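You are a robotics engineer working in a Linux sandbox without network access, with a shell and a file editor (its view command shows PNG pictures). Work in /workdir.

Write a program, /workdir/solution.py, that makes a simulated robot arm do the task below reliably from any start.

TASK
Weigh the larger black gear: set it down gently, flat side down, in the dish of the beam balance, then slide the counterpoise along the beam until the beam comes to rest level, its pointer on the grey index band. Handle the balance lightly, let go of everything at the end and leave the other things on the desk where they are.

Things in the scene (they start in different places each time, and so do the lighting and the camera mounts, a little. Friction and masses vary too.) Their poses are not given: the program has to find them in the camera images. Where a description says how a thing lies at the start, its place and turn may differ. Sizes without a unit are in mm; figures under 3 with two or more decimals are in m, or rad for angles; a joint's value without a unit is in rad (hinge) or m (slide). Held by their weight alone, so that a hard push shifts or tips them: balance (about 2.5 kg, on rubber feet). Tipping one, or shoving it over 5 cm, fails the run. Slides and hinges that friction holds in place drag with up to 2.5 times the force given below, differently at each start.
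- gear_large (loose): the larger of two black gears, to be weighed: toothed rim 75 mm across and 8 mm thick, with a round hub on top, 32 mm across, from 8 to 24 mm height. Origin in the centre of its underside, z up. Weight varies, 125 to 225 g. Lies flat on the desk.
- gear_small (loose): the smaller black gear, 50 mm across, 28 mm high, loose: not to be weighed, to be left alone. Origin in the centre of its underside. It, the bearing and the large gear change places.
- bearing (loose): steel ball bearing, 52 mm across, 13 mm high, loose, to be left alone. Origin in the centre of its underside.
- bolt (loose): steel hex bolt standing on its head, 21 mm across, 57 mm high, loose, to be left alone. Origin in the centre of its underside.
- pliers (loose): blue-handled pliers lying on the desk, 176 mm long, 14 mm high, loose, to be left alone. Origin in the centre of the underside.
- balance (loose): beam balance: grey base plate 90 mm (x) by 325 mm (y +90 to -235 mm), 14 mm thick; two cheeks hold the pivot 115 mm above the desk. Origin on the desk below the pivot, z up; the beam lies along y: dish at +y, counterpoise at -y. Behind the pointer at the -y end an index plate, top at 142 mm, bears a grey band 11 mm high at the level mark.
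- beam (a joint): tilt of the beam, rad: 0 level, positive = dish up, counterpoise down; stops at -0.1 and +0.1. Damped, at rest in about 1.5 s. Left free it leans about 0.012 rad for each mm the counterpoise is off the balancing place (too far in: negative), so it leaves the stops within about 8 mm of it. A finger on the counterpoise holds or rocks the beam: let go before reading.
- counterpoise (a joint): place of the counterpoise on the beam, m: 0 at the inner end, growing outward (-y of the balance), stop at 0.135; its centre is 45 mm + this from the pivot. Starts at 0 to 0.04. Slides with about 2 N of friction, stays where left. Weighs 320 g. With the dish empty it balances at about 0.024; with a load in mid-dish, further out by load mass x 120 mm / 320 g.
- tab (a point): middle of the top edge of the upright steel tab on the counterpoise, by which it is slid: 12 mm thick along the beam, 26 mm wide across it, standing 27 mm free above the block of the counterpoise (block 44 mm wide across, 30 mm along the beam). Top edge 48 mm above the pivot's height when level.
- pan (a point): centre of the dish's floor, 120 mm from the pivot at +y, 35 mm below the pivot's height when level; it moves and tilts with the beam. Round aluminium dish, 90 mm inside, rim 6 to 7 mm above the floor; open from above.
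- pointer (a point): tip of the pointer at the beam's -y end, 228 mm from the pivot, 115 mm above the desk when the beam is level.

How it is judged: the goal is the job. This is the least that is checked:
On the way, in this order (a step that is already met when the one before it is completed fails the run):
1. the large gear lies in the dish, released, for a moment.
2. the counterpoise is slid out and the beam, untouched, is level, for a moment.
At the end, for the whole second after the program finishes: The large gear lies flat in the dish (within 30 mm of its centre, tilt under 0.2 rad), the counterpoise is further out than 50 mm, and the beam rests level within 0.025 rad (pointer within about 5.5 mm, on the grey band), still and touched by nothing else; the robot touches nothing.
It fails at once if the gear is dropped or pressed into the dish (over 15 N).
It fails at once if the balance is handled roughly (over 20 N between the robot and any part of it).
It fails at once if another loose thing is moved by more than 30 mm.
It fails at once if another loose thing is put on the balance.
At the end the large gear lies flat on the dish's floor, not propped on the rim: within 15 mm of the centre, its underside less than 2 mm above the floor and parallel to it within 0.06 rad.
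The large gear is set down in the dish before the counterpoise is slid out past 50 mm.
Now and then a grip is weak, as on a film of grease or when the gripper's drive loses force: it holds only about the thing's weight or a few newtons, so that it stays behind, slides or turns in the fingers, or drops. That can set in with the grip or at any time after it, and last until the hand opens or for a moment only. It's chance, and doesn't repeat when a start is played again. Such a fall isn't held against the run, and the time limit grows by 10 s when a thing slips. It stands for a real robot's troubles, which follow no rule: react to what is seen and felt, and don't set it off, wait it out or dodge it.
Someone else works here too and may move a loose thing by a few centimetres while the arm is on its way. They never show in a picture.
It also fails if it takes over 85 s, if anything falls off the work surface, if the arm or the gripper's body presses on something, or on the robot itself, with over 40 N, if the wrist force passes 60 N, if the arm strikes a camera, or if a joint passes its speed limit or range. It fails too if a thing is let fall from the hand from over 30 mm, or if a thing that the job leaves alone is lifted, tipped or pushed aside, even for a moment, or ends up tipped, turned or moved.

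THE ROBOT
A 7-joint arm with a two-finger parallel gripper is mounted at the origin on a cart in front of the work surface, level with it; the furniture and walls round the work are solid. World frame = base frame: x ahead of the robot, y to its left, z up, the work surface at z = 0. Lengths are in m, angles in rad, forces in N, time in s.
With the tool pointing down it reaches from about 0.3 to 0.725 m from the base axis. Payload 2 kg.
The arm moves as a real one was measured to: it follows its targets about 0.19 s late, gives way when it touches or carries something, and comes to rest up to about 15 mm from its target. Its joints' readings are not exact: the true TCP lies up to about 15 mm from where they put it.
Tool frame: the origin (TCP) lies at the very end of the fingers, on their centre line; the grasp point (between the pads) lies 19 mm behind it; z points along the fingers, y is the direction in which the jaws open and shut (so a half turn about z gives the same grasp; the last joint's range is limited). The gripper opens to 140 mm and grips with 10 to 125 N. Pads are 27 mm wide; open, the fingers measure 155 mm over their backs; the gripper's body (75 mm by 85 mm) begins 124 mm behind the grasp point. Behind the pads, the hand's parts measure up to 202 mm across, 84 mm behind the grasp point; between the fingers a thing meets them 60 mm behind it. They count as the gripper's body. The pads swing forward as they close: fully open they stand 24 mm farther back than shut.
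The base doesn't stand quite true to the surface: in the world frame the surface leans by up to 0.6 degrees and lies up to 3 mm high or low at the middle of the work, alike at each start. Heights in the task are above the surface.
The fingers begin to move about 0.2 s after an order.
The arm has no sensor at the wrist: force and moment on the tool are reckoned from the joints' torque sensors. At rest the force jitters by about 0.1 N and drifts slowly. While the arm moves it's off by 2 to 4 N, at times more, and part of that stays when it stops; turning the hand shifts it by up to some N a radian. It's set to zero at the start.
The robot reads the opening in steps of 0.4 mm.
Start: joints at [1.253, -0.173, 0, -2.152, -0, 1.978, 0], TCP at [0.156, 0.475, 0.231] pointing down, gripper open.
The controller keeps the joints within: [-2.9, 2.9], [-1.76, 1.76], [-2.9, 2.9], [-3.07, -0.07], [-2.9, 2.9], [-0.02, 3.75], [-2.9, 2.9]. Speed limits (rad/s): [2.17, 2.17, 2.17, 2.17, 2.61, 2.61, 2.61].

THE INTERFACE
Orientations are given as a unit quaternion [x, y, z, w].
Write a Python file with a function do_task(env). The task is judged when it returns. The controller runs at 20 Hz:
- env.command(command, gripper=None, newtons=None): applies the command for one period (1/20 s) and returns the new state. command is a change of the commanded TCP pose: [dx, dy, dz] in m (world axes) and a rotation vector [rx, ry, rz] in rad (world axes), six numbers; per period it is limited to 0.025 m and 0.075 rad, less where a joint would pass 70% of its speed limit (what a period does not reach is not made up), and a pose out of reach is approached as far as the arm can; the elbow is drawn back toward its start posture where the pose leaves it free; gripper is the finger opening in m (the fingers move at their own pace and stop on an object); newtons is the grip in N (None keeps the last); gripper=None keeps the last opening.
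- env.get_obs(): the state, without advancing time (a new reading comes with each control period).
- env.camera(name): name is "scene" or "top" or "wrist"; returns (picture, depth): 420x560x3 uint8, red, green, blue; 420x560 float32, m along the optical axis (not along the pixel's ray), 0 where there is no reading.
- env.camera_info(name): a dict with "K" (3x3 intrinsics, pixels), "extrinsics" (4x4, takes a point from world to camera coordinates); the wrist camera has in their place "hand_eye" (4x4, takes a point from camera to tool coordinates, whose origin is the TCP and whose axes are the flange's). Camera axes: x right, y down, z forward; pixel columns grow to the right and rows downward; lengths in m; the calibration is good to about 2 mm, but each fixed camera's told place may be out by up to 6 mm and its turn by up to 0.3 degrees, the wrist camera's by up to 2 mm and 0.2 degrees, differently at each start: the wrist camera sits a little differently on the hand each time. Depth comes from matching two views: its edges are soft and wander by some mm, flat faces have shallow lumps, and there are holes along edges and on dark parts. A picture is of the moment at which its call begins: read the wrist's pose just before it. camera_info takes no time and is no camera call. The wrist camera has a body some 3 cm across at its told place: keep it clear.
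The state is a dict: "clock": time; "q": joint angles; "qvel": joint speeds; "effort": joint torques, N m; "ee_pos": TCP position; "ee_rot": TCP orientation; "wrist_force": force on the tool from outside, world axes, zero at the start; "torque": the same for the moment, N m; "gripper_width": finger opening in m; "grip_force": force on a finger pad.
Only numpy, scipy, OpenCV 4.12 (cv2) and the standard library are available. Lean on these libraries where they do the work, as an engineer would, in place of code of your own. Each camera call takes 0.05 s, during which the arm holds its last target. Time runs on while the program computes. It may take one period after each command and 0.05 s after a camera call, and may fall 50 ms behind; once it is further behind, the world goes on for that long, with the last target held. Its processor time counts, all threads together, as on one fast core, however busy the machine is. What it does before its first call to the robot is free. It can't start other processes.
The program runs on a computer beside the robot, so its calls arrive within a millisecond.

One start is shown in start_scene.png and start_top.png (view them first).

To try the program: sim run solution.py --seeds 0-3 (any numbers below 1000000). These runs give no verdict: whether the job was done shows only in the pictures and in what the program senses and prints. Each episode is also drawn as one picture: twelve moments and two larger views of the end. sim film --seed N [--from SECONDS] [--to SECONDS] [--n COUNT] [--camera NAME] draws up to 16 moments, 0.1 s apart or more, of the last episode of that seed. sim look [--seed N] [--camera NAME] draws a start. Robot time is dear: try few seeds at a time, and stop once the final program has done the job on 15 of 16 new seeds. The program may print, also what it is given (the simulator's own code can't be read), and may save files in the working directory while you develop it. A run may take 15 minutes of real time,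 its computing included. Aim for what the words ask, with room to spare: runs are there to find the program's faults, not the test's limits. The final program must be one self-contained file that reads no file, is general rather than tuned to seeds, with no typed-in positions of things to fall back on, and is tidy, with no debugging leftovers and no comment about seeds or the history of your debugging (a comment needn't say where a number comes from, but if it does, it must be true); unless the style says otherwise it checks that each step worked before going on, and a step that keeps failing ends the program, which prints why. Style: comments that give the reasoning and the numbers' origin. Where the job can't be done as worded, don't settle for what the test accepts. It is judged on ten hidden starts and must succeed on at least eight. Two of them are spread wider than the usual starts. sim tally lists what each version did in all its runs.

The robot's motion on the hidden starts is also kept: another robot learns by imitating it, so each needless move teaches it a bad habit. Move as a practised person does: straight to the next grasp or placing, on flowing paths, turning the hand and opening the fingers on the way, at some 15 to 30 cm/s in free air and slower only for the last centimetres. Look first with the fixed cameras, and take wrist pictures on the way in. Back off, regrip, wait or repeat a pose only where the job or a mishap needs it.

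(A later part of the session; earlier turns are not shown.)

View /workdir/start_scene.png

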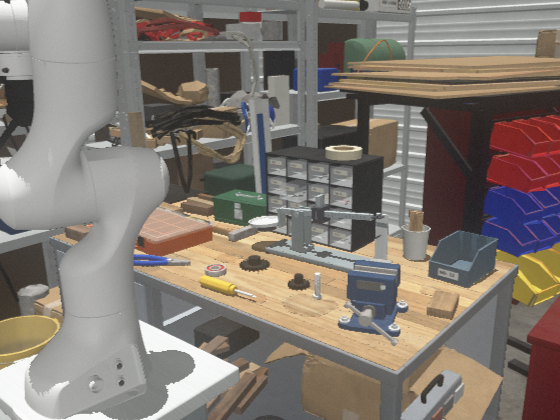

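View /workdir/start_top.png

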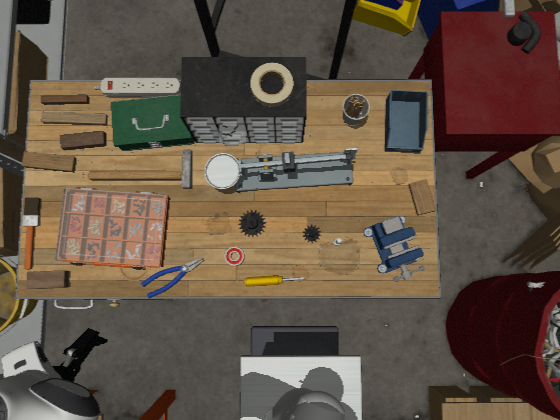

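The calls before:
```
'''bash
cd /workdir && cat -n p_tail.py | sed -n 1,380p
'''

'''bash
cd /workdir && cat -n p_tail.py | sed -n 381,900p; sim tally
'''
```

```text
     1	
     2	
     3	# ---------------------------------------------------------------------------- the arm
     4	
     5	def hand_turn(surface, yaw):
     6	    """Hand pointing straight down onto the xy plane of the frame `surface`, at world yaw `yaw`."""
     7	    return leaning(surface[:3, 2]) * about("z", yaw) * about("x", np.pi)
     8	
     9	
    10	class Path:
    11	    """A smooth path through rounded corners. Its end can be moved while it is followed."""
    12	
    13	    ACCELERATION = 0.5
    14	
    15	    def __init__(self, corners, speed, end_speed=0.012):
    16	        corners = np.array(corners)
    17	        degree = min(2, len(corners) - 1)
    18	        knots = np.r_[[0] * degree, np.linspace(0, 1, len(corners) - degree + 1), [1] * degree]
    19	        self.points = BSpline(knots, corners, degree)(np.linspace(0, 1, 300))
    20	        steps = np.diff(self.points, axis=0)
    21	        lengths = np.linalg.norm(steps, axis=1) + 1e-9
    22	        self.along = np.r_[0, np.cumsum(lengths)]
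    23	        left = self.along[-1] - self.along
    24	
    25	        # Speed limit along the path: for bends, for the gentle last stretch, and for braking.
    26	        bend = np.linalg.norm(np.diff(steps / lengths[:, None], axis=0), axis=1) / lengths[1:]
    27	        limit = np.minimum(speed, np.sqrt(self.ACCELERATION / (np.r_[0, bend, 0] + 1e-6)))
    28	        limit = np.minimum(np.maximum(limit, 0.02), end_speed + left / 0.22)
    29	        for i in reversed(range(len(lengths))):
    30	            limit[i] = min(limit[i], np.sqrt(limit[i + 1] ** 2 + 2 * self.ACCELERATION * lengths[i]))
    31	        self.limit = limit
    32	        self.done, self.speed = 0.0, 0.0
    33	        self.shift, self.wanted_shift = np.zeros(3), np.zeros(3)
    34	
    35	    @property
    36	    def left(self):
    37	        return self.along[-1] - self.done
    38	
    39	    @property
    40	    def end(self):
    41	        return self.points[-1] + self.wanted_shift
    42	
    43	    def move_end(self, end):
    44	        self.wanted_shift = end - self.points[-1]
    45	
    46	    def finished(self):
    47	        return self.left < 1e-6 and np.linalg.norm(self.wanted_shift - self.shift) < 0.0005
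    48	
    49	    def advance(self, seconds):
    50	        """The point to aim at, `seconds` after the last one."""
    51	        for _ in range(max(1, round(seconds / 0.01))):
    52	            pending = self.wanted_shift - self.shift
    53	            size = np.linalg.norm(pending)
    54	            self.shift = self.shift + 0.01 * pending * min(6.0, 0.15 / max(size, 1e-9))
    55	            # Hold back near the end until a sideways correction has been made.
    56	            patience = np.clip(1.3 - 4 * size / max(self.left, 0.01), 0.1, 1.0)
    57	            self.speed = min(self.speed + 0.01 * self.ACCELERATION,
    58	                             patience * np.interp(self.done, self.along, self.limit))
    59	            self.done = min(self.done + 0.01 * self.speed, self.along[-1])
    60	        return self.shift + [np.interp(self.done, self.along, axis) for axis in self.points.T]
    61	
    62	
    63	def jacobian(q, reach):
    64	    """Jacobian of the point `reach` along the last joint's axis (the arm is a Franka Panda)."""
    65	    pose, axes, origins = np.eye(4), [], []
    66	    for (a, d, alpha), angle in zip(Arm.LINKS, q):
    67	        ca, sa, c, s = np.cos(alpha), np.sin(alpha), np.cos(angle), np.sin(angle)
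    68	        pose = pose @ [[c, -s, 0, a], [s * ca, c * ca, -sa, -d * sa], [s * sa, c * sa, ca, d * ca], [0, 0, 0, 1]]
    69	        axes.append(pose[:3, 2])
    70	        origins.append(pose[:3, 3])
    71	    point = origins[-1] + reach * axes[-1]
    72	    return np.hstack([np.cross(axes, point - np.array(origins)), axes]).T
    73	
    74	
    75	class Arm:
    76	    """Makes the TCP follow an aim, 0.2 s behind it.
    77	
    78	    Left to itself the arm is a soft spring whose joints stick, and it stops up to 15 mm off.
    79	    So each order is the aim, plus the stretch that overcomes the joints' friction, plus
    80	    feedback on the error that remains.
    81	    """
    82	
    83	    # The Panda's link table (a, d, alpha); with TCP_REACH it reproduces the reported TCP.
    84	    LINKS = ((0, 0.333, 0), (0, 0, -np.pi / 2), (0, 0.316, np.pi / 2), (0.0825, 0, np.pi / 2),
    85	             (-0.0825, 0.384, -np.pi / 2), (0, 0, np.pi / 2), (0.088, 0, np.pi / 2))
    86	    FLANGE_REACH, TCP_REACH = 0.107, 0.3509
    87	    # A spring-and-friction model fitted to a recorded run, which it matched to 1 mm rms.
    88	    JOINT_STIFFNESS = np.diag([128.0, 24.0, 53.0, 13.0, 14.0, 28.0, 51.0])
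    89	    FLANGE_STIFFNESS = 330.0
    90	    JOINT_FRICTION = np.array([0.86, 0.95, 0.29, 0.68, 0.30, 0.50, 0.80])
    91	    ELBOW_RETURN = 0.035    # share of joint 3's angle that the controller takes back per period
    92	    # Tuned on that model, then lowered because the arm itself rang at about 3 Hz.
    93	    LAG, GAIN, INTEGRAL_GAIN, DAMPING = 0.2, 0.6, 1.4, 0.03
    94	
    95	    def __init__(self, env):
    96	        self.env = env
    97	        self.state = env.get_obs()
    98	        self.aim = self.sent = self.position
    99	        self.turn = self.last_turn = self.sent_turn = Rotation.from_quat(self.state["ee_rot"])
   100	        self.aims = deque([(self.now, *self.aim)], maxlen=12)
   101	        self.forces = deque([self.state["wrist_force"]], maxlen=12)
   102	        self.error, self.feedback, self.trim = np.zeros((3, 3))
   103	        self.stretch = np.zeros(6)
   104	        self.sliding = np.zeros(7)      # -1 to 1: the way each joint was last asked to move
   105	        self.opening, self.newtons = self.state["gripper_width"], None
   106	        self.last_look = -np.inf
   107	
   108	    @property
   109	    def now(self):
   110	        return self.state["clock"]
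   111	
   112	    @property
   113	    def position(self):
   114	        return np.array(self.state["ee_pos"])
   115	
   116	    def due(self):
   117	        """Where the TCP should be by now: the aim of LAG ago, smoothed as the arm smooths it."""
   118	        times, *axes = np.array(self.aims).T
   119	        moments = self.now - self.LAG + np.linspace(-0.1, 0.1, 5)
   120	        return np.array([np.interp(moments, times, axis).mean() for axis in axes])
   121	
   122	    def friction_stretch(self):
   123	        """The offset of the order (shift and turn) that just overcomes the joints' friction."""
   124	        q = self.state["q"]
   125	        tcp, flange = jacobian(q, self.TCP_REACH), jacobian(q, self.FLANGE_REACH)[:3]
   126	        inverse = np.linalg.pinv(tcp)
   127	        twist = np.r_[self.aim - self.aims[-1][1:], (self.turn * self.last_turn.inv()).as_rotvec()]
   128	        joint_steps = inverse @ twist - (np.eye(7) - inverse @ tcp)[:, 2] * self.ELBOW_RETURN * q[2]
   129	        self.sliding = np.clip(self.sliding + joint_steps / 0.006, -1, 1)
   130	        stiffness = self.JOINT_STIFFNESS + self.FLANGE_STIFFNESS * flange.T @ flange
   131	        return 0.9 * tcp @ np.linalg.solve(stiffness, self.JOINT_FRICTION * self.sliding)
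   132	
   133	    def step(self, pressing=None):
   134	        """One control period. Along the direction `pressing` the error is a contact's doing,
   135	        and is not summed up, lest the force grow."""
   136	        stretch = self.stretch = self.friction_stretch()
   137	        move = self.aim + stretch[:3] + self.feedback + self.trim - self.sent
   138	        move *= min(1.0, 0.0245 / max(np.linalg.norm(move), 1e-9))      # the controller's limits
   139	        spin = (Rotation.from_rotvec(stretch[3:]) * self.turn * self.sent_turn.inv()).as_rotvec()
   140	        spin *= min(1.0, 0.074 / max(np.linalg.norm(spin), 1e-9))
   141	        self.sent, self.sent_turn = self.sent + move, Rotation.from_rotvec(spin) * self.sent_turn
   142	        self.state = self.env.command(np.r_[move, spin], gripper=self.opening, newtons=self.newtons)
   143	
   144	        elapsed = max(self.now - self.aims[-1][0], PERIOD)
   145	        self.aims.append((self.now, *self.aim))
   146	        self.last_turn = self.turn
   147	        self.forces.append(self.state["wrist_force"])
   148	        error = np.clip(self.due() - self.position, -0.012, 0.012)
   149	        self.feedback = self.GAIN * error + self.DAMPING * (error - self.error) / elapsed
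   150	        self.error = error
   151	        if pressing is not None:
   152	            error = error - pressing * (pressing @ error)
   153	        self.trim = np.clip(self.trim + self.INTEGRAL_GAIN * min(elapsed, 0.1) * error, -0.02, 0.02)
   154	        # Motion alone changes the reckoned force by up to 4 N, and the counterpoise drags with 5 N.
   155	        if np.linalg.norm(self.forces[-1] - self.forces[0]) > 11.0:
   156	            self.halt()
   157	            raise Mishap("the hand ran into something")
   158	
   159	    def hold(self, seconds):
   160	        """Keep the last order as it is, so that the hand stands quite still."""
   161	        for _ in range(round(seconds / PERIOD)):
   162	            self.state = self.env.command(np.zeros(6), gripper=self.opening, newtons=self.newtons)
   163	        self.halt()
   164	        self.trim = self.sent - self.aim - self.stretch[:3]     # so that it goes on without a jerk
   165	
   166	    def halt(self):
   167	        """Aim at where the hand is. That stops it, and takes the load off whatever it presses."""
   168	        self.aim = self.position
   169	        self.aims = deque([(self.now, *self.aim)], maxlen=12)
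   170	        self.error, self.feedback = np.zeros((2, 3))
   171	        self.forces = deque([self.state["wrist_force"]], maxlen=12)
   172	
   173	    def turn_toward(self, turn):
   174	        """Take part of the way to `turn`, so that the noise in pictures does not shake the hand."""
   175	        self.turn = Rotation.from_rotvec(0.35 * (turn * self.turn.inv()).as_rotvec()) * self.turn
   176	
   177	    def follow(self, path, turn=None, turned_by=0.8):
   178	        """Generator: follows `path`, yielding each period so that the caller can watch.
   179	
   180	        The hand turns on the way to `turn()`, and is there after the share `turned_by` of it.
   181	        """
   182	        first_turn, then = self.turn, self.now - PERIOD
   183	        while not path.finished():
   184	            # Going by the clock makes up for the periods spent on pictures.
   185	            self.aim, then = path.advance(min(self.now - then, 3 * PERIOD)), self.now
   186	            if turn is not None:
   187	                share = min(1.0, path.done / (turned_by * path.along[-1]))
   188	                spin = (turn() * first_turn.inv()).as_rotvec()
   189	                self.turn_toward(Rotation.from_rotvec(spin * share ** 2 * (3 - 2 * share)) * first_turn)
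   190	            self.step()
   191	            yield
   192	
   193	    def glide(self, corners, speed, turn=None):
   194	        for _ in self.follow(Path([self.aim, *corners], speed), turn):
   195	            pass
   196	
   197	    def settle(self, tolerance, seconds):
   198	        """Wait, for `seconds` at most, until the TCP has caught up with the aim."""
   199	        until = self.now + seconds
   200	        while np.linalg.norm(self.aim - self.position) > tolerance and self.now < until:
   201	            self.step()
   202	
   203	    def look(self, camera="wrist", step=(2, 2)):
   204	        """A picture; every second pixel of the wrist camera is still about 1 mm up close."""
   205	        state = self.env.get_obs()
   206	        picture, depth = self.env.camera(camera)
   207	        self.state = self.env.get_obs()
   208	        self.last_look = self.now
   209	        return View(picture, depth, self.env.camera_info(camera), state, step)
   210	
   211	    def picture_due(self, interval):
   212	        return self.now - self.last_look > interval - 1e-6
   213	
   214	
   215	# ---------------------------------------------------------------------------- the job
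   216	
   217	FREE_SPEED = 0.26
   218	OPEN = 0.058            # 13 mm each side of the hub, and wide of the counterpoise's 30 mm block
   219	GRIP_NEWTONS = 30
   220	GRIP_HEIGHT = 0.012     # fingertips 4 mm over the rim, twice the wrist camera's error
   221	CAGE = 0.024            # jaws round the 12 mm tab: one finger pushes, nothing is squeezed
   222	LEAN_PER_METRE = 12.0   # tilt of the free beam per metre that the counterpoise is off
   223	LEVEL_ENOUGH = 0.012    # half of what the grey band allows
   224	# The lightest gear balances at 24 + 125 * 120 / 320 = 71 mm and the beam answers within 8 mm
   225	# of balance, so the search starts 8 mm beyond that and goes on in steps just under 16 mm.
   226	# The heaviest balances at 108 mm, so the last step can be shorter.
   227	FIRST_PLACE, SEARCH_STEP, LAST_PLACE = 0.079, 0.015, 0.106
   228	GIVE = 0.0025           # the arm gives some 4 mm per N read on the pad (measured); count on less
   229	COAST = 0.11            # it slides on for this long after the order to stop (measured)
   230	# The free beam's swing, -decay + i rate, at two places of the counterpoise (measured).
   231	SWING_PLACES, SWINGS = (0.073, 0.107), (-2.4 + 4.3j, -1.7 + 3.9j)
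   232	SWING_HEIGHT = 0.146    # the beam's top reaches 143 mm (measured) where the fingers may stand
   233	
   234	
   235	def grasp_yaw(obstacles, gear, preferred):
   236	    """The hand's yaw, as near `preferred` as can be, that keeps it clear of the gear's neighbours."""
   237	    points = into(gear, obstacles)
   238	    radius = np.hypot(points[:, 0], points[:, 1])
   239	    points = points[(radius > GEAR_RADIUS) & (radius < 0.12) & (points[:, 2] > 0.015)]
   240	    if len(points) < 5:
   241	        return preferred
   242	    # Half sizes of pads, linkage and body at the opening used, and how high above the
   243	    # fingertips each begins (measured). All reach upward, as the hand comes down from above.
   244	    parts = ((0.014, 0.037, 0.0), (0.019, 0.063, 0.068), (0.043, 0.065, 0.140))
   245	    gear_yaw = np.arctan2(gear[1, 0], gear[0, 0])
   246	
   247	    def merit(offset):
   248	        local = points @ about("z", preferred + offset - gear_yaw).as_matrix()
   249	        gaps = np.min([box_distance(local, [0, 0, GRIP_HEIGHT + start + 0.5], [x, y, 0.5])
   250	                       for x, y, start in parts], axis=0)
   251	        return min(np.partition(gaps, 4)[4], 0.018) - 0.004 * abs(offset)   # ignores 4 stray points
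   252	
   253	    return preferred + max(np.arange(-1.5, 1.51, 0.15), key=merit)
   254	
   255	
   256	class Job:
   257	    """The steps of the weighing, and what is known about the scene."""
   258	
   259	    def __init__(self, env):
   260	        self.arm = Arm(env)
   261	        self.balance = None
   262	        self.obstacles = None   # points on everything that stands on the desk but the gear
   263	        self.gear = None        # pose of the gear
   264	        self.in_dish = False    # whether it has been seen to lie flat in the dish
   265	        self.held = None        # its pose in the tool frame while it is carried
   266	        self.picked_from = None     # the pose it lay in, and the hand's yaw on taking it
   267	        self.trail = []         # the way it has been carried from there
   268	        self.jaw_offset = 0.0   # where along tool y the wrist camera sees the middle of the jaws
   269	        self.drags = []         # readings of the force on the pad while the counterpoise slid
   270	
   271	    def run(self):
   272	        self.survey()
   273	        for attempt in range(6):
   274	            try:
   275	                if attempt:
   276	                    self.recover()
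   277	                if not self.in_dish:
   278	                    self.pick_gear()
   279	                    self.carry_to_dish()
   280	                    self.set_down()
   281	                self.go_to_tab()
   282	                break
   283	            except Mishap as mishap:
   284	                print(f"{self.arm.now:.1f} s: {mishap}")
   285	        else:
   286	            raise Failure("the gear is still not in the dish after six tries")
   287	        self.level_beam()
   288	
   289	    # ---- looking
   290	
   291	    def survey(self):
   292	        for _ in range(3):
   293	            view = self.arm.look("top", step=(1, 1))
   294	            self.gear, self.balance = spot_gear(view), spot_balance(view)
   295	            if self.gear is not None and self.balance is not None:
   296	                x, y, z = cv2.split(into(self.gear, view.points))
   297	                standing = (z > 0.018) & (z < 0.3) & (np.hypot(x, y) > GEAR_RADIUS)
   298	                self.obstacles = view.points[view.solid & standing]
   299	                return
   300	        raise Failure("the overhead camera does not show both the large gear and the balance")
   301	
   302	    def see_gear(self, view):
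   303	        """Update the pose of the lying gear, searching the whole view if it has been moved far."""
   304	        gear = fit_gear(view, self.gear)
   305	        if gear is None:
   306	            rough = spot_gear(view)
   307	            gear = None if rough is None else fit_gear(view, rough)
   308	        if gear is None:
   309	            return False
   310	        if angle_between(gear[:3, 2], view.desk[:3, 2]) < 0.06 and into(view.desk, gear[:3, 3])[2] < 0.003:
   311	            gear[:3, :3] = view.desk[:3, :3]    # it lies flat, and the desk's slope is better known
   312	        self.gear = gear
   313	        return True
   314	
   315	    def see_balance(self, view, search=False):
   316	        """Update the balance's state; `search` when the pose known may be centimetres off."""
   317	        found = None if search else fit_balance(view, self.balance, slacks=(0.005,))
   318	        if found is None or not found.pinned:
   319	            rough = spot_balance(view, self.balance)
   320	            fresh = None if rough is None else fit_balance(view, rough)
   321	            if fresh is not None and fresh.pinned:
   322	                found = fresh
   323	        if found is not None:
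   324	            self.balance = found
   325	        return found is not None
   326	
   327	    # ---- picking the gear up
   328	
   329	    def hub_in_jaws(self):
   330	        # The fingers bend under the grip: the hub reads 4 mm short, and 6 mm if it has slid
   331	        # toward their tips (measured).
   332	        return -0.010 < self.arm.state["gripper_width"] - 2 * HUB_RADIUS < 0.003
   333	
   334	    def pick_gear(self):
   335	        arm = self.arm
   336	        arm.opening, arm.newtons = OPEN, GRIP_NEWTONS
   337	        yaw = self.reach_for_gear()
   338	        # The fingers start 0.2 s after the order, just when the lagging arm has arrived.
   339	        arm.settle(0.0045, 0.6)
   340	        arm.opening = 0.0
   341	        until = arm.now + 0.8
   342	        while arm.now < until and arm.state["grip_force"] < 0.5 * GRIP_NEWTONS:
   343	            arm.step()
   344	        if not self.hub_in_jaws():
   345	            raise Mishap("the fingers did not close on the hub")
   346	        self.held = np.linalg.inv(tool_pose(arm.state)) @ self.gear
   347	        self.held[1, 3] = self.jaw_offset       # closing has centred the hub between the jaws
   348	        self.picked_from, self.trail = (self.gear, yaw), []
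   349	
   350	    def reach_for_gear(self):
   351	        """Bring the open fingers round the hub, following it with the wrist camera. Returns the yaw."""
   352	        arm = self.arm
   353	        yaw = grasp_yaw(self.obstacles, self.gear, self.balance.yaw())
   354	        goal, axis = out_of(self.gear, GRIP_HEIGHT * UP), self.gear[:3, 2]
   355	        distance = np.linalg.norm((goal - arm.aim)[:2])
   356	        # Come down the gear's axis, from high enough to pass over the dish and the bolt.
   357	        above = goal + axis * np.clip(1.5 * distance, 0.025, 0.14)
   358	        corners = [above, goal + 0.01 * axis, goal]
   359	        if arm.aim[2] < above[2]:
   360	            corners = [np.append(arm.aim[:2], above[2]), *corners] if distance > 0.006 else [goal]
   361	        path = Path([arm.aim, *corners], FREE_SPEED)
   362	        seen = distance < 0.05      # from so near, it was the wrist camera that found it
   363	        for _ in arm.follow(path, lambda: hand_turn(self.gear, yaw), turned_by=0.75):
   364	            if not (0.006 < path.left < 0.19 and arm.picture_due(0.2)):
   365	                continue
   366	            if self.see_gear(arm.look()):
   367	                seen, goal = True, out_of(self.gear, GRIP_HEIGHT * UP)
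   368	                if np.linalg.norm(goal - path.end) > 0.012:
   369	                    if path.left < 0.025:
   370	                        raise Mishap("the gear was moved at the last moment")
   371	                    yaw = grasp_yaw(self.obstacles, self.gear, self.balance.yaw())
   372	                path.move_end(goal)
   373	            elif not seen and path.left < 0.06:
   374	                raise Mishap("the wrist camera does not show the gear")
   375	        return yaw
   376	
   377	    # ---- carrying it to the dish
   378	
   379	    def laying_pose(self, surface, yaw):
   380	        """Hand turn and TCP place that lay the held gear on the origin of the frame `surface`."""
```

```text
   381	        turn = hand_turn(surface, yaw)
   382	        turn = Rotation.align_vectors([surface[:3, 2]], [turn.apply(self.held[:3, 2])])[0] * turn
   383	        return turn, surface[:3, 3] - turn.apply(self.held[:3, 3])
   384	
   385	    def dish_pose(self):
   386	        """The same for the dish as it will be under the gear's weight: down on its stop."""
   387	        return self.laying_pose(self.balance.pan(-BEAM_STOP), self.balance.yaw())
   388	
   389	    def over_dish(self, height):
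   390	        """TCP place with the gear `height` above its final seat, over the dish's middle.
   391	
   392	        The empty dish may be up to 24 mm higher; for each mm of that it lies 0.29 mm further out.
   393	        """
   394	        raised = np.clip(height, 0.0, PAN[1] * (self.balance.tilt + BEAM_STOP))
   395	        return self.dish_pose()[1] + self.balance.base[:3, :3] @ [0, raised * -PAN[2] / PAN[1], height]
   396	
   397	    def rim_height(self):
   398	        """Height above its final seat at which the gear is 5 mm clear of the dish's rim."""
   399	        return (PAN[1] + GEAR_RADIUS) * (self.balance.tilt + BEAM_STOP) + DISH_RIM + 0.005
   400	
   401	    def carry_corners(self):
   402	        """Corners of the TCP's path, in the balance's frame, from the grasp to just over the rim."""
   403	        base = self.balance.base
   404	        start, end = into(base, [self.arm.aim, self.over_dish(self.rim_height())])
   405	        # Come in low, for a drawer stands out behind the dish at the height of the beam; and a
   406	        # little outward, for the dish's hanger is only 9 mm from the gear's place (measured).
   407	        over = end + [0, 0.003, 0.018]
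   408	        if start[2] > 0.06:                     # it lies badly on the dish
   409	            return [np.append(start[:2], over[2]), over, end]
   410	
   411	        # Rise clear of the desk's things, keeping 20 mm from the dish and the counterpoise.
   412	        outward = (start - over)[:2]
   413	        top = np.append(over[:2] + outward * max(1.0, 0.105 / np.linalg.norm(outward)), over[2] + 0.005)
   414	        corners = [start + 0.045 * UP, top]
   415	        if start[1] < over[1] - 0.02:           # swing round the hanger and come in from the side
   416	            side = np.sign(start[0])
   417	            top[0] = side * max(abs(top[0]), 0.085)
   418	            corners.append(np.array([side * 0.075, over[1], over[2] + 0.003]))
   419	        return corners + [over, end]
   420	
   421	    def feel_grip(self):
   422	        self.trail.append(self.arm.aim)
   423	        if not self.hub_in_jaws():
   424	            raise Mishap("the gear slipped out of the fingers")
   425	
   426	    def watch_carry(self, search):
   427	        """Look at the gear in the hand and at the balance. True if the balance was seen."""
   428	        view = self.arm.look()
   429	        gear = fit_gear(view, view.tool @ self.held)
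   430	        if gear is not None:
   431	            before, self.held = self.held, np.linalg.inv(view.tool) @ gear
   432	            self.gear, self.jaw_offset = gear, self.held[1, 3]
   433	            # A grip that has given way is best renewed at once. Once well on the way the dish
   434	            # is as near as the desk, and a gear that has only slid is set down as it hangs.
   435	            slid = len(self.trail) > 1 and self.held[2, 3] - before[2, 3] > 0.003
   436	            just_lifted = np.linalg.norm((gear - self.picked_from[0])[:2, 3]) < 0.04
   437	            if (slid and just_lifted) or angle_between(self.held[:3, 2], -UP) > 0.15:
   438	                raise Mishap("the gear has shifted in the fingers")
   439	        view.hide(view.tool @ self.held)
   440	        return view.tool[2, 3] > 0.07 and self.see_balance(view, search)
   441	
   442	    def wait_for_balance(self):
   443	        """Stop in front of the dish, where the view is best, until a picture fixes the balance."""
   444	        for _ in range(5):
   445	            self.arm.settle(0.002, 0.2)
   446	            if self.watch_carry(search=True):
   447	                return
   448	        raise Failure("the wrist camera does not show the balance")
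   449	
   450	    def carry_to_dish(self):
   451	        arm = self.arm
   452	        path = Path([arm.aim, *out_of(self.balance.base, self.carry_corners())], 0.22, end_speed=0.025)
   453	        seen = False
   454	        for _ in arm.follow(path, lambda: self.dish_pose()[0]):
   455	            self.feel_grip()
   456	            if not arm.picture_due(0.2):
   457	                continue
   458	            if self.watch_carry(search=not seen):
   459	                seen = True
   460	            elif not seen and path.left < 0.06 and path.done > 0.02:
   461	                self.wait_for_balance()
   462	                seen = True
   463	            if seen:
   464	                path.move_end(self.over_dish(self.rim_height()))
   465	
   466	    def set_down(self):
   467	        """Lower the gear, and the dish under it, until the stop is felt to carry them; let go."""
   468	        arm = self.arm
   469	        free, then, until = None, arm.now - PERIOD, arm.now + 6.0
   470	        while True:
   471	            self.feel_grip()
   472	            turn, seat = self.dish_pose()
   473	            height, aimed = arm.position[2] - seat[2], arm.aim[2] - seat[2]
   474	            # The force reading wanders, so contact is a rise over what it was just before. Should
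   475	            # none be felt, the order goes 3 mm deep, which presses with some 5 N of the 15 allowed.
   476	            if free is None or height > 0.003:
   477	                free = np.mean(list(arm.forces)[-3:], axis=0)[2]
   478	            if aimed < -0.003 or (height < 0.003 and arm.forces[-1][2] - free > 1.8):
   479	                break
   480	            if arm.now > until:
   481	                raise Failure("the gear cannot be centred over the dish")
   482	            speed = np.clip(aimed / 0.25, 0.010, 0.04)
   483	            if aimed > self.rim_height() - 0.008:
   484	                # The gear has 7.5 mm to spare all round: it passes the rim only when within that.
   485	                off_centre = np.linalg.norm((arm.position - self.over_dish(height))[:2])
   486	                speed *= np.clip((0.0055 - off_centre) / 0.003, 0.0, 1.0)
   487	            elapsed, then = min(arm.now - then, 3 * PERIOD), arm.now
   488	            sideways = (self.over_dish(aimed) - arm.aim) * [1, 1, 0]
   489	            arm.aim = arm.aim + 0.4 * sideways - speed * elapsed * UP
   490	            arm.turn_toward(turn)
   491	            arm.step(pressing=UP if height < 0.003 else None)
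   492	            if aimed > 0.005 and arm.picture_due(0.2):
   493	                self.watch_carry(search=False)
   494	        if height > 0.004:
   495	            raise Mishap("the gear has come to stand on the dish's rim")
   496	        arm.halt()
   497	        self.let_go()
   498	        self.balance.tilt = -BEAM_STOP
   499	        self.gear = self.balance.pan()
   500	
   501	    def let_go(self):
   502	        arm = self.arm
   503	        arm.opening, self.held = OPEN, None
   504	        until = arm.now + 1.0
   505	        while arm.state["gripper_width"] < 2 * HUB_RADIUS + 0.005:
   506	            if arm.now > until:
   507	                raise Failure("the fingers do not open")
   508	            arm.step(pressing=UP)
   509	
   510	    def gear_lies_flat(self, view):
   511	        """Whether the view shows it flat on the dish's floor, well within what is asked."""
   512	        if not self.see_gear(view):
   513	            return False
   514	        pan = self.balance.pan()
   515	        x, y, z = into(pan, self.gear[:3, 3])
   516	        return np.hypot(x, y) < 0.011 and z < 0.002 and angle_between(pan[:3, 2], self.gear[:3, 2]) < 0.05
   517	
   518	    # ---- mishaps
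   519	
   520	    def put_back(self):
   521	        """Carry the gear back the way it came and lay it where it lay."""
   522	        arm = self.arm
   523	        turn, goal = self.laying_pose(*self.picked_from)
   524	        corners = [arm.aim]
   525	        for point in reversed(self.trail):
   526	            if np.linalg.norm(point - corners[-1]) > 0.03 and point[2] > goal[2] + 0.03:
   527	                corners.append(point)
   528	        for _ in arm.follow(Path([*corners, goal], 0.2), lambda: turn):
   529	            if not self.hub_in_jaws():
   530	                return
   531	        arm.settle(0.002, 0.4)
   532	        self.gear = self.picked_from[0]
   533	
   534	    def recover(self):
   535	        """Get the hand empty and open, then find the gear, rising higher until it shows."""
   536	        arm = self.arm
   537	        if self.held is not None and self.hub_in_jaws():
   538	            self.put_back()
   539	        self.let_go()
   540	        upright = hand_turn(self.balance.base, self.balance.yaw())
   541	        for height in (0.0, 0.12, 0.25):
   542	            if height > arm.aim[2]:
   543	                arm.glide([np.append(arm.aim[:2], height)], FREE_SPEED, lambda: upright)
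   544	            for _ in range(3):
   545	                arm.hold(0.1)
   546	                before, view = self.gear, arm.look()
   547	                # Seen twice at one place, it has come to rest.
   548	                if self.see_gear(view) and np.linalg.norm((self.gear - before)[:3, 3]) < 0.003:
   549	                    self.in_dish = (self.gear[2, 3] > 0.05 and self.see_balance(view)
   550	                                    and self.gear_lies_flat(view))
   551	                    return
   552	        # It has rolled out of the wrist camera's view: swing aside for the overhead camera.
   553	        arm.glide([about("z", 0.8).apply(arm.aim * [0.8, 0.8, 1.0])], FREE_SPEED)
   554	        arm.settle(0.01, 0.5)
   555	        self.gear = spot_gear(arm.look("top", step=(1, 1)))
   556	        if self.gear is None:
   557	            raise Failure("the gear is nowhere to be seen lying hub up")
   558	
   559	    # ---- the counterpoise
   560	
   561	    def astride(self, place, tilt):
   562	        """In the balance's frame: the TCP's place with the jaws centred on the tab and the
   563	        fingertips 6 mm over the higher ledge of its block."""
   564	        beam = about("x", tilt)
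   565	        tab = beam.apply([0, -(INNER_END + place), TAB_TOP - 0.008])
   566	        ledge = beam.apply([0, -(INNER_END + place), BLOCK_TOP])[2] + 0.015 * abs(tilt)
   567	        return np.array([0, tab[1] + self.jaw_offset, PIVOT_HEIGHT + ledge + 0.006])    # tool y is -y
   568	
   569	    def go_to_tab(self):
   570	        """Rise out of the dish, check the gear on the way, and come down astride the tab."""
   571	        arm, base = self.arm, self.balance.base
   572	        start = into(base, arm.aim)
   573	
   574	        def goal(place):
   575	            # One height serves the whole first push.
   576	            return np.append(self.astride(place, -BEAM_STOP)[:2], self.astride(FIRST_PLACE, -BEAM_STOP)[2])
   577	
   578	        tab = goal(0.02)        # the middle of the range in which it starts
   579	        clear = 0.21            # the tab's top is at 172 mm at most
   580	        corners = [start + [0, 0.005, 0.05], [0, start[1] - 0.02, clear - 0.025], [0, tab[1], clear], tab]
   581	        path = Path([arm.aim, *out_of(base, corners)], 0.22)
   582	        upright, tab_seen = hand_turn(base, self.balance.yaw()), False
   583	        for _ in arm.follow(path, lambda: upright):
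   584	            if path.done < 0.02 or path.left < 0.008 or not arm.picture_due(0.2):
   585	                continue
   586	            view = arm.look()
   587	            balance_seen = self.see_balance(view)
   588	            over_dish = into(base, view.tool[:3, 3])[1] > 0.09
   589	            if not self.in_dish:
   590	                self.in_dish = balance_seen and self.gear_lies_flat(view)
   591	                if not self.in_dish and not over_dish:
   592	                    raise Mishap("the gear does not lie flat in the dish")
   593	            if balance_seen and self.balance.place is not None:
   594	                tab_seen = True
   595	                path.move_end(out_of(self.balance.base, goal(self.balance.place)))
   596	            if not tab_seen and path.left < 0.04:
   597	                raise Failure("the wrist camera does not show the counterpoise")
   598	        if self.balance.place is None:
   599	            self.read_counterpoise()
   600	
   601	    def read_counterpoise(self):
   602	        for _ in range(3):
   603	            if self.see_balance(self.arm.look(step=(2, 1))) and self.balance.place is not None:
   604	                return
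   605	        raise Failure("the wrist camera does not show the counterpoise")
   606	
   607	    def straddle_tab(self):
   608	        """Have the open jaws on both sides of the tab and 13 mm or more down it; mostly they are."""
   609	        arm, base = self.arm, self.balance.base
   610	        here, goal = into(base, arm.aim), self.astride(self.balance.place, self.balance.tilt)
   611	        height = np.clip(here[2], goal[2], goal[2] + 0.007)
   612	        if abs(here[1] - goal[1]) > OPEN / 2 - TAB_HALF_THICKNESS - 0.004:
   613	            over = max(here[2], goal[2] + 0.045)
   614	            arm.glide(out_of(base, [[0, here[1], over], [0, goal[1], over], goal]), 0.15)
   615	        elif abs(height - here[2]) > 0.003:
   616	            arm.glide([out_of(base, [0, here[1], height])], 0.1)
   617	
   618	    def push(self, target, exact):
   619	        """Slide the counterpoise to `target`, watching it go; creep up to it if `exact`.
   620	
   621	        Its drag bends the arm back by up to 10 mm, so the hand's own place cannot be gone by.
   622	        """
   623	        arm, start = self.arm, self.balance.place
   624	        outward = np.sign(target - start)
   625	        along = -outward * self.balance.base[:3, 1]
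   626	        drag = np.median(self.drags or [0.0])
   627	
   628	        def lead(hand):
   629	            """How far the tab is ahead of the middle of the jaws, in the direction of the push."""
   630	            tab = self.astride(self.balance.place, self.balance.tilt)
   631	            return outward * (into(self.balance.base, hand)[1] - tab[1])
   632	
   633	        # The jaws close in to 2 mm short of the tab, so that the arm alone does the pushing.
   634	        cage = float(np.clip(2 * (abs(lead(arm.position)) + TAB_HALF_THICKNESS + 0.002), CAGE, OPEN))
   635	        arm.opening, arm.newtons = cage, 10
   636	        arm.trim = arm.trim - along * (along @ arm.trim)
   637	        begun = seen_at = arm.now
   638	        speed, then, seen_from = 0.0, arm.now - PERIOD, arm.position
   639	        recent = deque([(then, arm.position @ along)], maxlen=2)
   640	        while arm.now < begun + 6.0:
   641	            force = arm.state["grip_force"]
   642	            touching = force > 0.3
   643	            moved = outward * (self.balance.place - start)
   644	            sliding = touching and moved > 0.0007
   645	            if touching and moved > 0.003:
   646	                self.drags.append(force)
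   647	            pace = max(arm.position @ along - recent[0][1], 0) / (arm.now - recent[0][0])
   648	            recent.append((arm.now, arm.position @ along))
   649	            since = (arm.position - seen_from) @ along                  # travel since the picture
   650	            gap = lead(seen_from) + cage / 2 - TAB_HALF_THICKNESS       # pushing finger to tab
   651	            short = outward * (target - self.balance.place) - sliding * max(since, 0)
   652	            if short < sliding * pace * COAST:
   653	                break
   654	            if gap < -0.006 or arm.now > seen_at + 0.7:
   655	                break       # the tab has dipped under the finger or is out of sight: look anew
   656	
   657	            # Slow down by what is left once the orders already given have taken effect.
   658	            ordered = (arm.aim - arm.due()) @ along
   659	            left = short - ordered + GIVE * max(drag - force, 0)
   660	            wanted = np.clip(left / 0.4, 0.006 if exact else 0.02, 0.06)
   661	            if not touching:
   662	                # A knock would send it on by millimetres: meet it slowly, and with the jaws at rest.
   663	                meeting = 0.015 if arm.now > begun + 0.12 else 0.0
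   664	                wanted = meeting + max(gap - since - ordered - 0.002, 0) / 0.3
   665	            elapsed, then = min(arm.now - then, 3 * PERIOD), arm.now
   666	            speed = min(wanted, speed + 0.2 * elapsed)
   667	            # Stay over the beam, and end high enough for it to swing freely.
   668	            x, _, z = into(self.balance.base, arm.aim)
   669	            correction = [-0.2 * x, 0, 0.1 * max(SWING_HEIGHT - z, 0) * touching]
   670	            arm.aim = arm.aim + speed * elapsed * along + self.balance.base[:3, :3] @ correction
   671	            arm.step(pressing=along)
   672	
   673	            if arm.picture_due(0.05 if short < 0.012 else 0.15):
   674	                view = arm.look(step=(2, 1))
   675	                found = fit_balance(view, self.balance, slacks=(0.005,))
   676	                if found is not None and found.place is not None:
   677	                    self.balance, seen_from, seen_at = found, view.tool[:3, 3], arm.now
   678	        arm.halt()
   679	
   680	    def read_beam(self):
   681	        """Let go of the tab and return the tilt at which the free beam comes to rest."""
   682	        arm = self.arm
   683	        arm.opening = OPEN
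   684	        for _ in range(6):      # until the fingers are off the tab
   685	            arm.step()
   686	        readings, begun = [], arm.now
   687	        while arm.now < begun + 5.0:
   688	            view = arm.look(step=(2, 1))
   689	            arm.hold(PERIOD)
   690	            if not self.see_balance(view) or self.balance.place is None:
   691	                continue
   692	            readings.append((view.time - begun, self.balance.tilt, self.balance.place))
   693	            times, tilts, places = np.array(readings).T
   694	            self.balance.place = np.median(places)
   695	            on_stop = np.abs(tilts) > BEAM_STOP - 0.004
   696	            if len(times) >= 4 and on_stop[-4:].all():
   697	                return np.sign(tilts[-1]) * BEAM_STOP
   698	            # The swing since it last touched a stop is a damped wave about the resting tilt.
   699	            free = times > (times[on_stop].max() if on_stop.any() else -1.0)
   700	            if free.sum() >= 5 and np.ptp(times[free]) > 0.65:
   701	                wave = np.exp(np.interp(self.balance.place, SWING_PLACES, SWINGS) * (times[free] - times[-1]))
   702	                design = np.column_stack([np.ones(free.sum()), wave.real, wave.imag])
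   703	                rest, *swing = np.linalg.lstsq(design, tilts[free], rcond=None)[0]
   704	                if np.hypot(*swing) < 0.015:
   705	                    return float(np.clip(rest, -BEAM_STOP, BEAM_STOP))
   706	        raise Failure("the beam does not come to rest")
   707	
   708	    def level_beam(self):
   709	        target, exact = FIRST_PLACE, False
   710	        for _ in range(10):
   711	            try:
   712	                self.straddle_tab()
   713	                self.push(target, exact)
   714	            except Mishap as mishap:
   715	                print(f"{self.arm.now:.1f} s: {mishap}")
   716	            tilt = self.read_beam()
   717	            place = self.balance.place
   718	            print(f"{self.arm.now:.1f} s: counterpoise at {place * 1000:.1f} mm, beam at {tilt:+.3f} rad")
   719	            if abs(tilt) < LEVEL_ENOUGH:
   720	                tilt = self.withdraw()
   721	                if abs(tilt) < 1.5 * LEVEL_ENOUGH:
   722	                    print(f"Done at {self.arm.now:.1f} s: the beam rests at {tilt:+.3f} rad")
   723	                    return
   724	            exact = abs(tilt) < BEAM_STOP
   725	            if exact:
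   726	                target = place - tilt / LEAN_PER_METRE
   727	            elif tilt > 0:
   728	                target = place - 0.012      # 8 mm or more too far out
   729	            else:
   730	                target = max(FIRST_PLACE, place + 0.009, min(place + SEARCH_STEP, LAST_PLACE))
   731	            if not 0.05 < target < 0.135:
   732	                raise Failure("the beam does not balance anywhere that the gear's weight allows")
   733	        raise Failure("the beam is still not level after ten pushes")
   734	
   735	    def withdraw(self):
   736	        """Lift the hand off the balance and return the beam's tilt as seen from there."""
   737	        self.arm.glide([self.arm.aim + 0.05 * UP], 0.2)
   738	        self.arm.settle(0.005, 0.3)
   739	        self.read_counterpoise()
   740	        return self.balance.tilt
   741	
   742	
   743	def do_task(env):
   744	    try:
   745	        Job(env).run()
   746	    except Failure as failure:
   747	        print(f"Stopped: {failure}")
version 1, cap.py: 1 runs, on seeds 0; peak wrist force 0 N, highest fall 0 mm, largest shift of a thing to be left alone 0 mm
version 2, ex1.py: 1 runs, on seeds 0; peak wrist force 2 N, highest fall 0 mm, largest shift of a thing to be left alone 0 mm
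version 3, dev.py: 1 runs, on seeds 0; peak wrist force 6 N, highest fall 0 mm, largest shift of a thing to be left alone 0 mm
version 4, dev.py: 1 runs, on seeds 0; peak wrist force 6 N, highest fall 0 mm, largest shift of a thing to be left alone 0 mm
version 5, dev.py: 1 runs, on seeds 1; peak wrist force 5 N, highest fall 0 mm, largest shift of a thing to be left alone 0 mm
version 6, dev.py: 2 runs, on seeds 2-3; peak wrist force 5 N, highest fall 0 mm, largest shift of a thing to be left alone 0 mm
version 7, dev.py: 4 runs, on seeds 4-7; peak wrist force 6 N, highest fall 0 mm, largest shift of a thing to be left alone 0 mm
version 8, dev.py: 8 runs, on seeds 8-15; peak wrist force 7 N, highest fall 49 mm, largest shift of a thing to be left alone 0 mm
version 9, fa.py: 1 runs, on seeds 16; peak wrist force 6 N, highest fall 0 mm, largest shift of a thing to be left alone 0 mm
version 10, fb.py: 1 runs, on seeds 17; peak wrist force 5 N, highest fall 60 mm, largest shift of a thing to be left alone 0 mm
version 11, fc.py: 1 runs, on seeds 18; peak wrist force 6 N, highest fall 9 mm, largest shift of a thing to be left alone 0 mm
The program as it stands hasn't run.
```

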